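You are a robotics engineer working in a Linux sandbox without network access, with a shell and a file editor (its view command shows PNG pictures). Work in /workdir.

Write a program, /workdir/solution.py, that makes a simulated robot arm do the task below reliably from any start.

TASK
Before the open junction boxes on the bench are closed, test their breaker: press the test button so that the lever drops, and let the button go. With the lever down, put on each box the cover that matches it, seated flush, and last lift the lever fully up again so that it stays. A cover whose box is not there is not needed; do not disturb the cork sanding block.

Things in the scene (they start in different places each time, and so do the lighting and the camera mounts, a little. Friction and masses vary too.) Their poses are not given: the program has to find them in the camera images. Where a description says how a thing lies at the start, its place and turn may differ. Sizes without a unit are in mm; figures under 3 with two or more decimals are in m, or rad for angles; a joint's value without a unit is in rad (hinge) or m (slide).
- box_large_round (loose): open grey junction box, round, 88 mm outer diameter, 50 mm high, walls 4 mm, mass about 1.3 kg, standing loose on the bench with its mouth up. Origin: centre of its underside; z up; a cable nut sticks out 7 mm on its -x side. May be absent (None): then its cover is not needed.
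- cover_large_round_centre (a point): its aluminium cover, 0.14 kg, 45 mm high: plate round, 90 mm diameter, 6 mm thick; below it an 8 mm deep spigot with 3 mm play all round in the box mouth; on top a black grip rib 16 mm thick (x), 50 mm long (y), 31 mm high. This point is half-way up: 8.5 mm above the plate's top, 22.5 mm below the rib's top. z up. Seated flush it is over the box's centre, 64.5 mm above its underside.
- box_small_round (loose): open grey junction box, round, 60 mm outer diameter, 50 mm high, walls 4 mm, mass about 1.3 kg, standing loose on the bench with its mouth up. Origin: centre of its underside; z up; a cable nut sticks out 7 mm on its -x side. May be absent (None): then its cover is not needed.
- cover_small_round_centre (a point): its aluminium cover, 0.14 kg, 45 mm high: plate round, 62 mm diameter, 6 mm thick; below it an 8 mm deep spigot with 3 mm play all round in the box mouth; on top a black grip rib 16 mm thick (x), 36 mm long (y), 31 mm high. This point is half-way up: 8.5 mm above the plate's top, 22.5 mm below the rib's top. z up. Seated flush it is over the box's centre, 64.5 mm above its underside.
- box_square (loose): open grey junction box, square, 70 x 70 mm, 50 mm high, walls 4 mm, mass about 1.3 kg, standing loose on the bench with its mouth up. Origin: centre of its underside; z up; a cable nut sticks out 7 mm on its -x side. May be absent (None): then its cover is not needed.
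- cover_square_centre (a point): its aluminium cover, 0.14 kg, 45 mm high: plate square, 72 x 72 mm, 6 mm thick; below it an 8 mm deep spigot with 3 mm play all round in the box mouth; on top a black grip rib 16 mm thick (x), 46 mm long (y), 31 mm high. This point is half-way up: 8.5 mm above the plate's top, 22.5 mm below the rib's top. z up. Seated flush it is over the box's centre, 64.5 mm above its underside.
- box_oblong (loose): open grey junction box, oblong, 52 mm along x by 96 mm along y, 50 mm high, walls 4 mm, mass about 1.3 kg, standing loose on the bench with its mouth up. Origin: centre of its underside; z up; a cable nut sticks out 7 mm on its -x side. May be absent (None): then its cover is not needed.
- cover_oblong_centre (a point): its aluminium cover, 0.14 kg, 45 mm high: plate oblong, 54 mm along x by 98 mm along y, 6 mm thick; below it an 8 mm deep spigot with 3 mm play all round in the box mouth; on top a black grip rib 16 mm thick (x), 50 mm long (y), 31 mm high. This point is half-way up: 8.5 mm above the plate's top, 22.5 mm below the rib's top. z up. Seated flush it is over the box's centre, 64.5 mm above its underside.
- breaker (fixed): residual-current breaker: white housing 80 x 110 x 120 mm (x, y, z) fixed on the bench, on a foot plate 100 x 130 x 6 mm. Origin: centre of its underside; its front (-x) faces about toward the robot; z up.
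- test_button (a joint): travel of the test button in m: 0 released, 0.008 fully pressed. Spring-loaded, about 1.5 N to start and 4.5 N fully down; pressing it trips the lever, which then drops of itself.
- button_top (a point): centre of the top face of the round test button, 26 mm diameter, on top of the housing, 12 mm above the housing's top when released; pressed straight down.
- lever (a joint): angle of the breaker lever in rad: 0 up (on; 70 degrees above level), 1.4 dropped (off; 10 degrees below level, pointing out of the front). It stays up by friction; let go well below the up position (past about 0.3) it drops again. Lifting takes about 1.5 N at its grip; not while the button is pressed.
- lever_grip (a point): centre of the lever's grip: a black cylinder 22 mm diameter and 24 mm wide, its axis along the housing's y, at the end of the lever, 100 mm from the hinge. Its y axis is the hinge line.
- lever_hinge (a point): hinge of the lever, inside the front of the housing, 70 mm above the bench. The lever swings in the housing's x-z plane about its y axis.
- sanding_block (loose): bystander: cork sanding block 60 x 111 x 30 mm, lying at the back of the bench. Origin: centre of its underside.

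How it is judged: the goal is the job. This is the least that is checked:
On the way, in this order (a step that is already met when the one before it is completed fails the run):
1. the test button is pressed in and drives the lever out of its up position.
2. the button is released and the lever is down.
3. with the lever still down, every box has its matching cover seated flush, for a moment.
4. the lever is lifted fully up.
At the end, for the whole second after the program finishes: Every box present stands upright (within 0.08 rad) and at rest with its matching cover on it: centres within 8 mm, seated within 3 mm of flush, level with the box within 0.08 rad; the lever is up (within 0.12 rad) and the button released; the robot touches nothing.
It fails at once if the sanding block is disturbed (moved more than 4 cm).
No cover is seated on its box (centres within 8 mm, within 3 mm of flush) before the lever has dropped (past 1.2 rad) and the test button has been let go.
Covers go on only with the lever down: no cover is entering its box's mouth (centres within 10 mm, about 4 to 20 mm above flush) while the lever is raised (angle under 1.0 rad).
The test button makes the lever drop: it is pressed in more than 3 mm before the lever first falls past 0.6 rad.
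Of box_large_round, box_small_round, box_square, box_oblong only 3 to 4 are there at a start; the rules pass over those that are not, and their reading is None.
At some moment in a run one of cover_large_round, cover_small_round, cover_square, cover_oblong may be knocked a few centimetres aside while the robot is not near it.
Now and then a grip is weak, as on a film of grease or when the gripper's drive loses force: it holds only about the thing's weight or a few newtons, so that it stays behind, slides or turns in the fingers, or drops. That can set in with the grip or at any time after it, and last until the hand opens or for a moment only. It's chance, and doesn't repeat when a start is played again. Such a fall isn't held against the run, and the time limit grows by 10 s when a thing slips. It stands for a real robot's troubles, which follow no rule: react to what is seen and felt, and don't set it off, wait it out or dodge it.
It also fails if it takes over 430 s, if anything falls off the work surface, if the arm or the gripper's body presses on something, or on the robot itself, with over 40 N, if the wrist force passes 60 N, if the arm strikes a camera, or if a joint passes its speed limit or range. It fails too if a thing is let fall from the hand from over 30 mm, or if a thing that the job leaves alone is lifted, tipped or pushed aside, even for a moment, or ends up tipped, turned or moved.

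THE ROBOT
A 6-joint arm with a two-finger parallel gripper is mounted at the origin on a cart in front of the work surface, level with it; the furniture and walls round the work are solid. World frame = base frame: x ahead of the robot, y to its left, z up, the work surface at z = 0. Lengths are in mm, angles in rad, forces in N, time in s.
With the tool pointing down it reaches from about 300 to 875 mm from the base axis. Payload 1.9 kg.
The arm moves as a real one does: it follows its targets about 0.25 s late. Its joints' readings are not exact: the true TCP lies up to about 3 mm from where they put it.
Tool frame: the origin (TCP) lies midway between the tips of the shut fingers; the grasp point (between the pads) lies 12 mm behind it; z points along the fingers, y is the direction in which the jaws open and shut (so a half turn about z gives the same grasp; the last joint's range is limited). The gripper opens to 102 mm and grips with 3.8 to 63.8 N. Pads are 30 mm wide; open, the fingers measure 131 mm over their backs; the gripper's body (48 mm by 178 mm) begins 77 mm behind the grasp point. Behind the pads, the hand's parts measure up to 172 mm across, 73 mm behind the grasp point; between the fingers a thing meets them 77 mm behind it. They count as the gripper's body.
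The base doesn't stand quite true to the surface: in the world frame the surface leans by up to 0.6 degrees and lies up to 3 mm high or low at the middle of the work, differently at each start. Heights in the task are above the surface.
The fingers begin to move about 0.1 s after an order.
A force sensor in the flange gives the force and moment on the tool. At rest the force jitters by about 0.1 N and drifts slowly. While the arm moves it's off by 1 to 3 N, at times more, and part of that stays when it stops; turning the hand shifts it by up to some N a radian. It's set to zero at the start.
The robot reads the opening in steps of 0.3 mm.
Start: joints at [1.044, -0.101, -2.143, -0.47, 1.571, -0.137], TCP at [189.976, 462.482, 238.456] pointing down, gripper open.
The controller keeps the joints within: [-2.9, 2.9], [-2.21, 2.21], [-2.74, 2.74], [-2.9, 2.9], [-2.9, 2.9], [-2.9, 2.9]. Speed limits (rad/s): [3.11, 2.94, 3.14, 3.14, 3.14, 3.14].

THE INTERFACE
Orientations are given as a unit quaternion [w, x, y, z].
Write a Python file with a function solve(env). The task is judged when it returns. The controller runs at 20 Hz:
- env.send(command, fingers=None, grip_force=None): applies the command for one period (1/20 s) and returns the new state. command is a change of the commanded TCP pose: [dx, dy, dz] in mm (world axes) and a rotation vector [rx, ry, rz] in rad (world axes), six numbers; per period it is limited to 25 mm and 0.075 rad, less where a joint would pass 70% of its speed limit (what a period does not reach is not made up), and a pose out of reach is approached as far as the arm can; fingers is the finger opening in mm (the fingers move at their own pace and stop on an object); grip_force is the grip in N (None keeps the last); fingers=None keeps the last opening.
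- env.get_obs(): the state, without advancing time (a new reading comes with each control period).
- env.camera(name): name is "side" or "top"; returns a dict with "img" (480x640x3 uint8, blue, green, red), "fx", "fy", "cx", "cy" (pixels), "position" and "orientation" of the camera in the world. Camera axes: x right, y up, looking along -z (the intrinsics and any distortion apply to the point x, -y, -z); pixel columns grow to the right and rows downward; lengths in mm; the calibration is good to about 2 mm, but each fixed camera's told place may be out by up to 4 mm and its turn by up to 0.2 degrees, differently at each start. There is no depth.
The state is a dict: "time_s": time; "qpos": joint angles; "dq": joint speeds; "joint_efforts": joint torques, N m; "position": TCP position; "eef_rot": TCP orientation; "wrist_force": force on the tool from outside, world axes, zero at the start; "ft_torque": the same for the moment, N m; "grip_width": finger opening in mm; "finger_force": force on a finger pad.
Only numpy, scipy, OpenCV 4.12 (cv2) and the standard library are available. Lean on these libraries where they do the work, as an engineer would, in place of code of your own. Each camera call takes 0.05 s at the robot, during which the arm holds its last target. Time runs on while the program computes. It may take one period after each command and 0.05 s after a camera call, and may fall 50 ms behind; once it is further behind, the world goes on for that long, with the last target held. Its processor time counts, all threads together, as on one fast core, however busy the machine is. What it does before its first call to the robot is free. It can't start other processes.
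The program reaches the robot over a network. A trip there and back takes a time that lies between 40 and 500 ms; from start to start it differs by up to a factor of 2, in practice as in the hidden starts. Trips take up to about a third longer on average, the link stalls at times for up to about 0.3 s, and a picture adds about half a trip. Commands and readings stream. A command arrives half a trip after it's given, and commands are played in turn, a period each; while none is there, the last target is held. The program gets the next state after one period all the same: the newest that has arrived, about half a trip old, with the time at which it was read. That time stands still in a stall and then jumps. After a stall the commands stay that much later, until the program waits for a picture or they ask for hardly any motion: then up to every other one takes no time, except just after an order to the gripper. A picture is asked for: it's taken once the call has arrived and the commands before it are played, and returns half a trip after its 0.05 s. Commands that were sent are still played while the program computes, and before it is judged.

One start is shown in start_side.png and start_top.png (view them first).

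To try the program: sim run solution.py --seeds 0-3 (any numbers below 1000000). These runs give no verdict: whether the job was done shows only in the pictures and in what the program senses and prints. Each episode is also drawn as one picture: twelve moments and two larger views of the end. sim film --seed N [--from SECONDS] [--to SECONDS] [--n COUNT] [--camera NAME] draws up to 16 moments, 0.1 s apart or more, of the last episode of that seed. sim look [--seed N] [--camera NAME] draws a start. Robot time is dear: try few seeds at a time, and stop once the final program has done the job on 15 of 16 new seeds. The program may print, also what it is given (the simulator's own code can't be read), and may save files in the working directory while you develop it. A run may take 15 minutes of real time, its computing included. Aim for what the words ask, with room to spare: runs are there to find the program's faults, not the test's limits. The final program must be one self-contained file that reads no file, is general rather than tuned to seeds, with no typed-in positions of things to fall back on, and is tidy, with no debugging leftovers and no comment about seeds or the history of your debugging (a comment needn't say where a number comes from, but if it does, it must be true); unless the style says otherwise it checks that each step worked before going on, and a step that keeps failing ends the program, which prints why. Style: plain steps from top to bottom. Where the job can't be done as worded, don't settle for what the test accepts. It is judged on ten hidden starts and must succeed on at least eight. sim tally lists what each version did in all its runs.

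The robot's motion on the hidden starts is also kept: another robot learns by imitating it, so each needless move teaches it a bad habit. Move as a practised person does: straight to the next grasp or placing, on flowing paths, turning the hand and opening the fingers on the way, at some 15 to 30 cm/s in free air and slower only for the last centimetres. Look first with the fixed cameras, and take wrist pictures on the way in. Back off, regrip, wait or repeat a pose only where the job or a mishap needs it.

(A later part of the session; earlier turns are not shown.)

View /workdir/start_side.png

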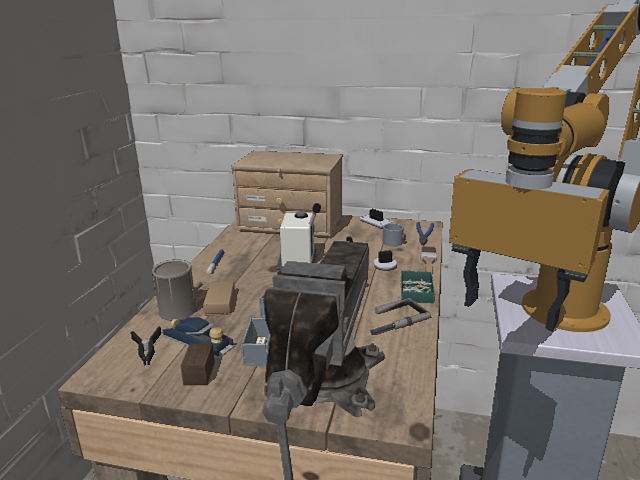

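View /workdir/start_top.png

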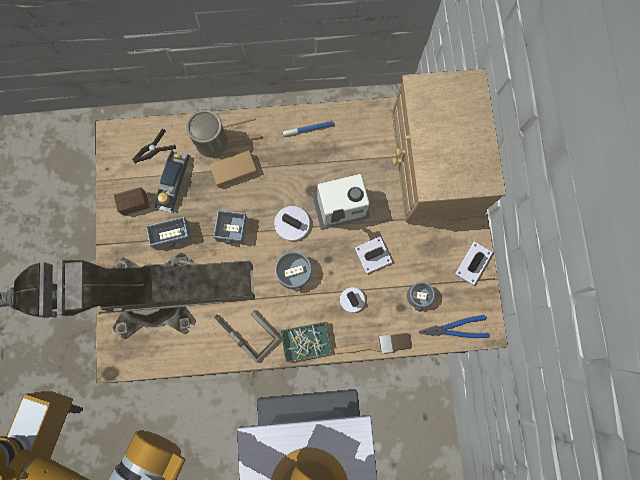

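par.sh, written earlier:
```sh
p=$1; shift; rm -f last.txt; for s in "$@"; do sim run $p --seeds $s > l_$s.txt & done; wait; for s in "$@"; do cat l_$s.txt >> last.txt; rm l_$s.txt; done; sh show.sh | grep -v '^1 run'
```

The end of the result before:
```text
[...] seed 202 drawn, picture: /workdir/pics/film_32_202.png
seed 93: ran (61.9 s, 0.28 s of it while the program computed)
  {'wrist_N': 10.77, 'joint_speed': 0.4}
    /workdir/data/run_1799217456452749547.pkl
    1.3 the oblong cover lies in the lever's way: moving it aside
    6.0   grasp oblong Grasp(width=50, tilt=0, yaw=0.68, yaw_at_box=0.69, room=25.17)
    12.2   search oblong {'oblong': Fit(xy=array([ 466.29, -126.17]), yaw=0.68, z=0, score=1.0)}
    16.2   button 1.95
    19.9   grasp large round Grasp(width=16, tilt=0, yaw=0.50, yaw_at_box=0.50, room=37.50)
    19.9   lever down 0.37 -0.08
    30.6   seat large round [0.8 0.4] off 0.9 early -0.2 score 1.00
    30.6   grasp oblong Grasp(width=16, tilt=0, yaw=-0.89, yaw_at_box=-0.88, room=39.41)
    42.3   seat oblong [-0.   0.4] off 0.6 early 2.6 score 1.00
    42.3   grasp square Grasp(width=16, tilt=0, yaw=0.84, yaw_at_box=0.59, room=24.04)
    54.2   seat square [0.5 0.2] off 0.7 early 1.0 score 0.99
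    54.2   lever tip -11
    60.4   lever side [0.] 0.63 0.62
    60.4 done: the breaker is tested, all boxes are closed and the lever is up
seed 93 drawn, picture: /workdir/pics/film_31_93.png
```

```bash
cd /workdir && cp solution.py solution_dbg.py && cat -n solution.py | sed -n 1,470p
```

```bash
cd /workdir && cat -n solution.py | sed -n '471,$p'; cat par.sh dev.py
```

```text
     1	"""Test the breaker, close the junction boxes and switch the breaker on again.
     2	
     3	Things are found by fitting their outlines in the top camera's picture. That camera and the arm
     4	disagree by more than a spigot's play, so the pale top of the gripper is located in the picture
     5	taken before each grasp and each placing, and the difference is taken off.
     6	
     7	Lengths are in mm, angles in rad. A hand pose is (x, y, z, yaw, tilt about the jaws' axis).
     8	"""
     9	import functools
    10	import itertools
    11	import math
    12	from collections import Counter
    13	from dataclasses import dataclass
    14	
    15	import cv2
    16	import numpy as np
    17	from scipy.ndimage import gaussian_filter1d
    18	from scipy.signal import find_peaks
    19	from scipy.spatial import ConvexHull
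    20	from scipy.spatial.transform import Rotation
    21	
    22	cv2.setNumThreads(1)
    23	
    24	# Boxes as (size x, size y, round); a cover's plate is 2 mm larger. Cover heights count from its underside.
    25	BOXES = {"large round": (88, 88, True), "small round": (60, 60, True),
    26	         "square": (70, 70, False), "oblong": (52, 96, False)}
    27	RIB_LENGTH = {"large round": 50, "small round": 36, "square": 46, "oblong": 50}
    28	BOX_HEIGHT, SPIGOT, PLATE_TOP, RIB_TOP, RIB_WIDTH = 50, 8, 14, 45, 16
    29	SEATED = BOX_HEIGHT - SPIGOT
    30	ON_RIM = SEATED + SPIGOT / 2  # a cover that lies on a box but not in it
    31	
    32	# The breaker's parts in its own frame.
    33	BUTTON, HINGE, FOOT_AHEAD = (-7.5, -27.5, 132), (-20, 27, 70), 5.5
    34	LEVER_LENGTH, LEVER_UP, LEVER_DOWN = 100, math.radians(70), 1.4
    35	
    36	# The built-in furniture that the arm keeps clear of, as (x from, x to, y from, y to, height).
    37	VISE_SLIDE = (438, 519, 86, 310, 166)
    38	FURNITURE = [VISE_SLIDE, (438, 519, 300, 340, 205), (438, 519, 340, 385, 240), (426, 535, 385, 600, 272),
    39	             (606, 930, -540, -293, 209), (720, 790, -295, -270, 200)]
    40	WALL_Y = -533
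    41	WORK_AREA = ((290, -505), (800, 480))
    42	
    43	# The hand: heights above the fingertips, and the pale plate on top of its body.
    44	GRASP_POINT, BODY_BOTTOM, BODY_TOP, WRIST_CENTRE, MARKER = 12, 85, 187.5, 232, (44, 168)
    45	WRIST_LINK, WRIST_SIDEWAYS, SHOULDER_HEIGHT = 211, 68, 278
    46	
    47	PERIOD = 0.05
    48	SPEED, ACCELERATION, MM_PER_RAD = 280, 600, 230
    49	CARRY_GRIP, LIGHT_GRIP = 12, 5  # N; the light grip lets a cover slide rather than be forced
    50	GRIP_HEIGHT = 36  # of the grasp point over a cover's underside
    51	HOVER = 18  # over flush: a cover that slips from here stays between the pads
    52	JAW_ROOM = 18  # opening beyond a thing's width
    53	TRIES = 4
    54	
    55	
    56	class Failure(Exception):
    57	    """A step keeps failing."""
    58	
    59	
    60	# ---------------------------------------------------------------- geometry
    61	
    62	def turn(yaw):
    63	    c, s = math.cos(yaw), math.sin(yaw)
    64	    return np.array([[c, -s], [s, c]])
    65	
    66	
    67	def wrap(angle, period=2 * math.pi):
    68	    return (angle + period / 2) % period - period / 2
    69	
    70	
    71	def matrix(quat):
    72	    return Rotation.from_quat(np.roll(quat, -1)).as_matrix()
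    73	
    74	
    75	def attitude(poses):
    76	    poses = np.asarray(poses)
    77	    return Rotation.from_euler("ZXY", np.stack([poses[..., 3], np.full(poses.shape[:-1], math.pi), poses[..., 4]], -1))
    78	
    79	
    80	def raised(pose, dz):
    81	    return pose + (0, 0, dz, 0, 0)
    82	
    83	
    84	@functools.cache
    85	def outline(sx, sy, is_round=False, step=3.0, inset=3.0):
    86	    """Points and outward normals round a circle or a rectangle."""
    87	    if is_round:
    88	        a = np.linspace(0, 2 * math.pi, int(math.pi * sx / step), endpoint=False)
    89	        normals = np.c_[np.cos(a), np.sin(a)]
    90	        return normals * sx / 2, normals
    91	    points, normals = [], []
    92	    for (nx, ny), depth, length in (((1, 0), sx, sy), ((-1, 0), sx, sy), ((0, 1), sy, sx), ((0, -1), sy, sx)):
    93	        for t in np.linspace(inset - length / 2, length / 2 - inset, int(length / step) + 1):
    94	            points.append((nx * depth / 2 - ny * t, ny * depth / 2 + nx * t))
    95	            normals.append((nx, ny))
    96	    return np.array(points), np.array(normals, float)
    97	
    98	
    99	def plate_size(name):
   100	    sx, sy, is_round = BOXES[name]
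   101	    return sx + 2, sy + 2, is_round
   102	
   103	
   104	def ring(size, xy, yaw, z, step=8.0):
   105	    """Points in space round a shape lying level at height z."""
   106	    points = outline(*size, step=step, inset=0)[0] @ turn(yaw).T + xy
   107	    return np.c_[points, np.full(len(points), z)]
   108	
   109	
   110	@dataclass
   111	class Block:
   112	    """An upright obstacle that reaches from the bench up to `top`."""
   113	    xy: np.ndarray
   114	    yaw: float
   115	    size: tuple
   116	    top: float
   117	
   118	    def gap(self, points):
   119	        """Horizontal distance of points from it, negative inside."""
   120	        q = np.abs((points[..., :2] - self.xy) @ turn(self.yaw))
   121	        if self.size[2]:
   122	            return np.hypot(q[..., 0], q[..., 1]) - self.size[0] / 2
   123	        dx, dy = q[..., 0] - self.size[0] / 2, q[..., 1] - self.size[1] / 2
   124	        return np.hypot(np.maximum(dx, 0), np.maximum(dy, 0)) + np.minimum(np.maximum(dx, dy), 0)
   125	
   126	
   127	def hand_points(opening):
   128	    """Points on the fingers and the gripper's body, in the tool frame."""
   129	    fingers = [ring((30, opening + 29, False), 0, 0, -h, step=10) for h in (0, 25, 50)]
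   130	    body = [ring((48, 178, False), 0, 0, -h) for h in (BODY_BOTTOM, 135, BODY_TOP)]
   131	    return np.vstack([*fingers, *body, ring((16, 146, False), 0, 0, -BODY_TOP, step=12)])
   132	
   133	
   134	def robot_spheres(poses, hand):
   135	    """Centres (pose, sphere, xyz) and radii that stand for the hand, the wrist and the forearm."""
   136	    poses = np.atleast_2d(poses)
   137	    axes = attitude(poses).as_matrix()
   138	    points = poses[:, None, :3] + hand @ axes.transpose(0, 2, 1)
   139	    tool, up = axes[:, :, 2], np.array([0, 0, 1.0])
   140	    wrist = poses[:, :3] - WRIST_CENTRE * tool
   141	    heading = np.arctan2(wrist[:, 1], wrist[:, 0]) - np.arcsin(WRIST_SIDEWAYS / np.hypot(wrist[:, 0], wrist[:, 1]))
   142	    out = np.c_[np.cos(heading), np.sin(heading), np.zeros(len(poses))]
   143	    right = np.cross(out, up)
   144	    pitch = np.arctan2(np.sum(tool * out, axis=1), -tool[:, 2])[:, None]
   145	    link = out * np.cos(pitch) + up * np.sin(pitch)
   146	    joint = wrist - WRIST_LINK * link
   147	    spheres = [(wrist + h * tool, 35) for h in (25, 0, -25, -50)]
   148	    spheres += [(wrist - d * link, 35) for d in range(30, 190, 25)]
   149	    spheres += [(joint + d * right, 46) for d in (0, 35, 70, 100)]
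   150	    spheres += [(joint + WRIST_SIDEWAYS * right + d * (up - out), 45) for d in (35, 70, 105, 140)]
   151	    centres, radii = zip(*spheres)
   152	    return np.concatenate([points, np.stack(centres, axis=1)], axis=1), np.r_[np.zeros(len(hand)), radii]
   153	
   154	
   155	def clearance(poses, hand, blocks):
   156	    """The least distance between the robot and the wall or any block, for each pose."""
   157	    points, radii = robot_spheres(poses, hand)
   158	    least = points[..., 1] - WALL_Y
   159	    for block in blocks:
   160	        side, above = block.gap(points), points[..., 2] - block.top
   161	        least = np.minimum(least, np.hypot(np.maximum(side, 0), np.maximum(above, 0))
   162	                           + np.minimum(np.maximum(side, above), 0))
   163	    return (least - radii).min(axis=1)
   164	
   165	
   166	def reachable(poses):
   167	    """Whether the last joint stays in range and the elbow is neither folded nor stretched."""
   168	    poses = np.atleast_2d(poses)
   169	    wrist = poses[:, :3] - WRIST_CENTRE * attitude(poses).as_matrix()[:, :, 2]
   170	    radius, heading = np.hypot(wrist[:, 0], wrist[:, 1]), np.arctan2(wrist[:, 1], wrist[:, 0])
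   171	    span = np.hypot(radius - WRIST_LINK, wrist[:, 2] - SHOULDER_HEIGHT)
   172	    return (np.abs(heading - WRIST_SIDEWAYS / radius - poses[:, 3]) < 2.65) & (span > 165) & (span < 660)
   173	
   174	
   175	def in_sight(eye, targets, centres, radii):
   176	    """Which targets the camera at `eye` sees past the spheres, for each pose of the spheres."""
   177	    rays = targets - eye
   178	    length = np.linalg.norm(rays, axis=-1, keepdims=True)
   179	    to_centres = centres - eye
   180	    along = (rays / length) @ to_centres.transpose(0, 2, 1)
   181	    off_squared = np.sum(to_centres ** 2, axis=-1)[:, None] - along ** 2
   182	    return ~((off_squared < np.maximum(radii + 4, 12) ** 2) & (along < length)).any(axis=-1)
   183	
   184	
   185	def marker_in_sight(eye, poses):
   186	    """Whether enough of the gripper's pale top shows past the wrist to fix both x and y."""
   187	    poses = np.atleast_2d(poses)
   188	    edge, normals = outline(*MARKER, step=7)
   189	    hand = np.c_[edge, np.full(len(edge), -BODY_TOP)]
   190	    centres, radii = robot_spheres(poses, hand)
   191	    seen = in_sight(eye, centres[:, :len(hand)], centres[:, len(hand):], radii[len(hand):] - 3)
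   192	    return (seen @ np.abs(normals)).min(axis=1) >= 4
   193	
   194	
   195	# ---------------------------------------------------------------- pictures
   196	
   197	@dataclass
   198	class Fit:
   199	    """A thing as the top camera sees it; z is its underside's height over the bench."""
   200	    xy: np.ndarray
   201	    yaw: float
   202	    z: float
   203	    score: float  # the share of its outline that lies on edges in the picture
   204	
   205	    def point(self, local):
   206	        return np.append(self.xy + turn(self.yaw) @ local[:2], self.z + local[2])
   207	
   208	
   209	class Picture:
   210	    def __init__(self, shot):
   211	        self.eye, self.axes = np.array(shot["position"]), matrix(shot["orientation"])
   212	        self.focal, self.centre = np.array([shot["fx"], -shot["fy"]]), np.array([shot["cx"], shot["cy"]])
   213	        self.blue, self.green, self.red = cv2.split(shot["img"].astype(np.float32))
   214	        self.grey = (self.blue + self.green + self.red) / 3
   215	        # Wood is warm and the parts are not, in light and in shadow alike.
   216	        self.warmth = (self.red - self.blue) / (self.red + self.blue + 10)
   217	        (x0, y0), (x1, y1) = WORK_AREA
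   218	        corners = self.project([(x0, y0, 0), (x0, y1, 0), (x1, y1, 0), (x1, y0, 0)])
   219	        self.area = cv2.fillConvexPoly(np.zeros(self.grey.shape, np.uint8), corners.astype(np.int32), 1)
   220	        self.wood = float(np.median(self.warmth[self.area > 0]))
   221	        self.light = float(np.median(self.grey[self.area > 0]))
   222	        solid = cv2.morphologyEx((self.warmth < self.wood - 0.05).astype(np.uint8), cv2.MORPH_CLOSE, np.ones((3, 3), np.uint8))
   223	        self.thickness = cv2.distanceTransform(solid & self.area, cv2.DIST_L2, 5)  # pixels to the nearest wood
   224	
   225	    def project(self, points):
   226	        p = (np.asarray(points, float) - self.eye) @ self.axes
   227	        return self.centre + self.focal * p[..., :2] / -p[..., 2:]
   228	
   229	    def on_plane(self, pixel, z):
   230	        ray = self.axes @ np.append((pixel - self.centre) / self.focal, -1)
   231	        return (self.eye + ray * (z - self.eye[2]) / ray[2])[:2]
   232	
   233	    def sample(self, image, points):
   234	        pixels = self.project(points).astype(np.float32).reshape(len(points), -1, 2)
   235	        return cv2.remap(image, pixels, None, cv2.INTER_LINEAR).reshape(points.shape[:-1])
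   236	
   237	    def blobs(self, mask, low, high, z):
   238	        """Centre and yaw (long axis along y) of each blob of `low` to `high` pixels in the work area."""
   239	        count, labels, stats, centres = cv2.connectedComponentsWithStats(mask.astype(np.uint8) & self.area)
   240	        for i in range(1, count):
   241	            x, y, w, h, size = stats[i]
   242	            if low <= size <= high:
   243	                m = cv2.moments((labels[y:y + h, x:x + w] == i).astype(np.uint8))
   244	                a = 0.5 * math.atan2(2 * m["mu11"], m["mu20"] - m["mu02"])
   245	                xy = self.on_plane(centres[i], z)
   246	                along = self.on_plane(centres[i] + (math.cos(a), math.sin(a)), z) - xy
   247	                yield xy, wrap(math.atan2(along[1], along[0]) + math.pi / 2, math.pi)
   248	
   249	    def fit(self, image, contrast, shape, heights, xy, yaw, reach=(12, 8, 5, 4, 4), use=None, may_turn=True):
   250	        """Move an upright prism until its silhouette lies where `image` rises outward by `contrast`.
   251	
   252	        `use` picks the points of the silhouette that count. Returns xy, yaw and the share on edges.
   253	        """
   254	        xy = np.array(xy, float)
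   255	        for r in reach:
   256	            arms, normals = shape[0] @ turn(yaw).T, shape[1] @ turn(yaw).T
   257	            facing = np.sum((self.eye[:2] - xy - arms) * normals, axis=1) > 0
   258	            points = np.c_[xy + arms, np.where(facing, *heights)]
   259	            t = np.arange(-r, r + 1)
   260	            v = self.sample(image, points[:, None] + t[:, None] * np.c_[normals, np.zeros(len(arms))][:, None])
   261	            low, high = v[:, :r + 1].min(axis=1, keepdims=True), v[:, r:].max(axis=1, keepdims=True)
   262	            v = v - (low + high) / 2
   263	            rises = (v[:, :-1] < 0) & (v[:, 1:] >= 0) & (high - low > contrast)
   264	            crossing = np.where(rises, t[:-1] + v[:, :-1] / np.minimum(v[:, :-1] - v[:, 1:], -1e-6), np.inf)
   265	            offset = crossing[np.arange(len(v)), np.abs(crossing).argmin(axis=1)]
   266	            wanted = use(points, xy, yaw) if use else np.ones(len(v), bool)
   267	            found = wanted & np.isfinite(offset)
   268	            if found.sum() < 8:
   269	                return xy, yaw, 0.0
   270	            swing = may_turn * (arms[:, 0] * normals[:, 1] - arms[:, 1] * normals[:, 0]) / 30
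   271	            jacobian, offset, step = np.c_[normals, swing][found], offset[found], np.zeros(3)
   272	            for _ in range(3):
   273	                weighted = jacobian.T / (1 + ((offset - jacobian @ step) / (r / 3)) ** 2)
   274	                step = np.linalg.solve(weighted @ jacobian + 0.05 * np.eye(3), weighted @ offset)
   275	            xy, yaw = xy + step[:2], yaw + step[2] / 30
   276	        return xy, yaw, float(np.sum(np.abs(offset - jacobian @ step) < 1.6) / wanted.sum())
   277	
   278	
   279	def best_of_each(candidates, least):
   280	    """The best fit for each name among (name, fit) pairs, with no two on one spot."""
   281	    chosen = {}
   282	    for name, fit in sorted(candidates, key=lambda c: -c[1].score):
   283	        if fit.score > least and name not in chosen and all(math.dist(fit.xy, c.xy) > 45 for c in chosen.values()):
   284	            chosen[name] = fit
   285	    return chosen
   286	
   287	
   288	def fit_box(pic, name, xy, yaw):
   289	    xy, yaw, score = pic.fit(pic.warmth, 0.05, outline(*BOXES[name]), (0, BOX_HEIGHT), xy, yaw)
   290	    inside = ring((BOXES[name][0] - 12, BOXES[name][1] - 12, BOXES[name][2]), xy, yaw, BOX_HEIGHT / 2)
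   291	    red, green, blue = (pic.sample(channel, inside) for channel in (pic.red, pic.green, pic.blue))
   292	    is_grey = np.abs(blue - red) + np.abs(2 * green - red - blue) < 0.45 * green
   293	    return Fit(xy, yaw, 0, score * (is_grey.mean() > 0.7))
   294	
   295	
   296	def find_boxes(pic, covers):
   297	    """Try the boxes' outlines on each row of brass screws, and on each thick patch that is not wood."""
   298	    brass = pic.red - pic.blue
   299	    screws = (brass - cv2.medianBlur(brass, 5) > 0.12 * pic.light) & (pic.thickness > 4)
   300	    starts = list(pic.blobs(cv2.dilate(screws.astype(np.uint8), np.ones((5, 5), np.uint8)), 45, 260, 12))
   301	    starts += [(xy, yaw) for xy, _ in pic.blobs(pic.thickness > 9, 1, 450, 25) for yaw in np.arange(4) * math.pi / 4]
   302	    fits = [(name, fit_box(pic, name, xy, yaw)) for xy, yaw in starts for name in BOXES
   303	            if all(math.dist(xy, cover.xy) > 40 for cover in covers.values())]
   304	    return best_of_each(fits, 0.62)
   305	
   306	
   307	def find_ribs(pic, z):
   308	    """Black things on a much brighter ground."""
   309	    ground = cv2.morphologyEx(pic.grey, cv2.MORPH_CLOSE, np.ones((15, 15), np.uint8))
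   310	    return list(pic.blobs((pic.grey < 0.42 * ground) & (ground > 0.5 * pic.light), 45, 330, z + 30))
   311	
   312	
   313	def fit_rib(pic, name, cover, use=None):
   314	    shape = outline(RIB_WIDTH, RIB_LENGTH[name], step=2)
   315	    xy, yaw, score = pic.fit(np.log(pic.grey + 40), 0.35, shape, (cover.z + PLATE_TOP, cover.z + RIB_TOP),
   316	                             cover.xy, cover.yaw, (8, 6, 4, 4), use)
   317	    return Fit(xy, yaw, cover.z, score)
   318	
   319	
   320	def fit_cover(pic, name, xy, yaw, z, use=None):
   321	    """A plate stands out from the wood by its colour, and from anything else by its brightness."""
   322	    image, contrast, near_edge = pic.warmth, 0.05, SPIGOT
   323	    if z > 0:
   324	        image = 5 * np.clip(pic.warmth - pic.wood + 0.13, 0, 0.13) - np.log(pic.blue + 20)
   325	        contrast, near_edge = 0.15, PLATE_TOP - 2
   326	    xy, yaw, score = pic.fit(image, contrast, outline(*plate_size(name)), (z + near_edge, z + PLATE_TOP), xy, yaw, use=use)
   327	    cover = Fit(xy, yaw, z, score)
   328	    if BOXES[name][2] and score > 0.5:
   329	        cover.yaw = fit_rib(pic, name, cover, use).yaw
   330	    return cover
   331	
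   332	
   333	def rib_core(name, cover):
   334	    return ring((6, RIB_LENGTH[name] - 12, False), cover.xy, cover.yaw, cover.z + 30, step=3)
   335	
   336	
   337	def has_rib(pic, name, cover):
   338	    rib = pic.sample(pic.grey, rib_core(name, cover))
   339	    plate = pic.sample(pic.grey, ring((*np.subtract(BOXES[name][:2], 6), BOXES[name][2]), cover.xy, cover.yaw, cover.z + PLATE_TOP))
   340	    return np.percentile(rib, 80) < 0.55 * np.median(plate)
   341	
   342	
   343	def convincing(cover):
   344	    """A box's rim blurs part of the edge of a cover that lies askew on it."""
   345	    return cover.score > (0.5 if cover.z in (SEATED, ON_RIM) else 0.7)
   346	
   347	
   348	def find_covers(pic):
   349	    fits = [(name, fit_cover(pic, name, xy, yaw, 0)) for xy, yaw in find_ribs(pic, 0) for name in BOXES]
   350	    return best_of_each([(name, fit) for name, fit in fits if has_rib(pic, name, fit)], 0.7)
   351	
   352	
   353	def find_breaker(pic):
   354	    """Fit the joint silhouette of the housing and its foot plate to each thick patch that is not wood."""
   355	    housing, foot = outline(80, 110), outline(100, 130)
   356	    shape = np.vstack([housing[0], foot[0] + (FOOT_AHEAD, 0)]), np.vstack([housing[1], foot[1]])
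   357	    is_foot = np.arange(len(shape[0])) >= len(housing[0])
   358	    tops = np.where(is_foot, 6, 120)
   359	
   360	    def on_silhouette(points, xy, yaw):
   361	        pixels, clear = pic.project(points), np.ones(len(points), bool)
   362	        for part in (is_foot, ~is_foot):
   363	            solid = np.vstack([np.c_[points[part, :2], h * tops[part]] for h in (0, 1)])
   364	            hull = cv2.convexHull(pic.project(solid).astype(np.float32))
   365	            clear[~part] = [cv2.pointPolygonTest(hull, tuple(p), True) < -0.5 for p in pixels[~part]]
   366	        return clear
   367	
   368	    fits = [pic.fit(pic.warmth, 0.05, shape, (0, tops), xy, 0.0, (20, 14, 10, 6, 4, 4), on_silhouette)
   369	            for xy, _ in pic.blobs(pic.thickness > 17, 1, 2000, 70)]
   370	    return best_of_each([("breaker", Fit(xy, yaw, 0, score)) for xy, yaw, score in fits], 0.6).get("breaker")
   371	
   372	
   373	def lever_point(angle, aside=(0, 0)):
   374	    """The lever's grip in the breaker's frame; `aside` is (x, z) from there with the lever down, and turns with it."""
   375	    x, z = turn(angle - LEVER_DOWN) @ aside
   376	    elevation = LEVER_UP - angle
   377	    return np.add(HINGE, (x - LEVER_LENGTH * math.cos(elevation), 0, z + LEVER_LENGTH * math.sin(elevation)))
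   378	
   379	
   380	def blackness(pic):
   381	    """How much darker than its surroundings a spot the size of the lever's grip is, from 0 to 1."""
   382	    ground = cv2.morphologyEx(pic.grey, cv2.MORPH_CLOSE, np.ones((15, 15), np.uint8))
   383	    return 1 - cv2.GaussianBlur(pic.grey, (0, 0), 2) / (cv2.blur(ground, (7, 7)) + 1)
   384	
   385	
   386	# ---------------------------------------------------------------- what is known of the scene
   387	
   388	class Scene:
   389	    def __init__(self, top, side):
   390	        self.eye = top.eye
   391	        self.breaker, self.covers = find_breaker(top), find_covers(top)
   392	        self.boxes = find_boxes(top, self.covers)
   393	        if self.breaker is None or len(self.boxes) < 3 or not set(self.boxes) <= set(self.covers):
   394	            raise Failure(f"not everything is to be seen: boxes {list(self.boxes)}, covers {list(self.covers)}")
   395	        self.lever_at = (0,)  # the angles at which the lever may be
   396	        self.unchecked = {}  # covers put on but not yet seen there, with what was felt of their height
   397	        self.closed = set()
   398	        self.offset = np.zeros(2)  # the camera's xy less the arm's
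   399	        self.correction = {name: np.zeros(2) for name in self.boxes}  # to that offset, learnt from a miss
   400	        self.plane, self.plane_variance = np.zeros(3), np.diag([2.5, 0.005, 0.005]) ** 2
   401	        # The raised lever shows how far off the side camera is.
   402	        u, v = side.project(self.breaker.point(lever_point(0))).round().astype(int)
   403	        _, self.grip_blackness, _, spot = cv2.minMaxLoc(blackness(side)[v - 6:v + 7, u - 6:u + 7])
   404	        self.side_shift = np.add(spot, (u - 6, v - 6)) - side.project(self.breaker.point(lever_point(0)))
   405	
   406	    @staticmethod
   407	    def plane_terms(xy):
   408	        return np.array([1, xy[0] - 560, xy[1] + 50])
   409	
   410	    def learn_height(self, terms, measured):
   411	        """Kalman update of the bench's height and lean from a touch."""
   412	        gain = self.plane_variance @ terms / (terms @ self.plane_variance @ terms + 1.0)
   413	        self.plane = self.plane + gain * (measured - terms @ self.plane)
   414	        self.plane_variance = self.plane_variance - np.outer(gain, terms @ self.plane_variance)
   415	
   416	    def to_arm(self, point):
   417	        """Where the arm finds a point that was seen with the bench taken to be at z = 0."""
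   418	        height = self.plane_terms(point) @ self.plane
   419	        return point + (self.eye - point) * height / (self.eye[2] - point[2]) - np.append(self.offset, 0)
   420	
   421	    def block(self, thing, size, top, at=(0, 0)):
   422	        x, y, z = self.to_arm(thing.point((*at, top)))
   423	        return Block(np.array([x, y]), thing.yaw, size, z)
   424	
   425	    def lever_blocks(self, angle=LEVER_DOWN):
   426	        x, y, z = lever_point(angle)
   427	        return [self.block(self.breaker, (22, 24, False), z + 11, (x, y)),
   428	                self.block(self.breaker, (HINGE[0] - x, 12, False), max(z, HINGE[2]) + 5, ((x + HINGE[0]) / 2, y))]
   429	
   430	    def blocks(self, without_cover=None, without_box=None, lever_at=None):
   431	        """The obstacles; `lever_at` overrides the angles at which the lever counts as one."""
   432	        blocks = [Block(np.array([x0 + x1, y0 + y1]) / 2, 0, (x1 - x0, y1 - y0, False), top)
   433	                  for x0, x1, y0, y1, top in FURNITURE]
   434	        blocks += [self.block(self.breaker, (80, 110, False), 120),
   435	                   self.block(self.breaker, (100, 130, False), 6, (FOOT_AHEAD, 0)),
   436	                   self.block(self.breaker, (34, 34, True), BUTTON[2], BUTTON[:2])]
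   437	        blocks += [self.block(box, BOXES[name], BOX_HEIGHT) for name, box in self.boxes.items() if name != without_box]
   438	        for name, cover in self.covers.items():
   439	            if name != without_cover:
   440	                blocks += [self.block(cover, plate_size(name), PLATE_TOP),
   441	                           self.block(cover, (RIB_WIDTH, RIB_LENGTH[name], False), RIB_TOP)]
   442	        for angle in self.lever_at if lever_at is None else lever_at:
   443	            blocks += self.lever_blocks(angle)
   444	        return blocks
   445	
   446	    def cover_ring(self, name):
   447	        cover = self.covers[name]
   448	        return ring(plate_size(name), cover.xy, cover.yaw, cover.z + PLATE_TOP)
   449	
   450	    def seat_view(self, name):
   451	        """What has to show to check a cover on its box: the rib and most of the plate."""
   452	        return np.vstack([self.cover_ring(name), rib_core(name, self.covers[name])])
   453	
   454	    def lever_ring(self):
   455	        x, y, z = self.breaker.point(lever_point(LEVER_DOWN))
   456	        return ring((30, 30, True), (x, y), 0, z)
   457	
   458	
   459	# ---------------------------------------------------------------- moving
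   460	
   461	class Arm:
   462	    def __init__(self, env):
   463	        self.env, self.state = env, env.get_obs()
   464	        axes = matrix(self.state["eef_rot"])
   465	        self.pose = np.array([*self.state["position"], math.atan2(axes[1, 0], axes[0, 0]), 0.0])  # as commanded
   466	        self.home = self.pose
   467	        self.opening, self.force = self.state["grip_width"], CARRY_GRIP
   468	        self.load = np.empty((0, 3))  # points of a held thing in the tool frame
   469	        self.next_opening, self.clear_above = None, -np.inf
   470	        self.last_picture = None  # kept until the arm is next commanded
```

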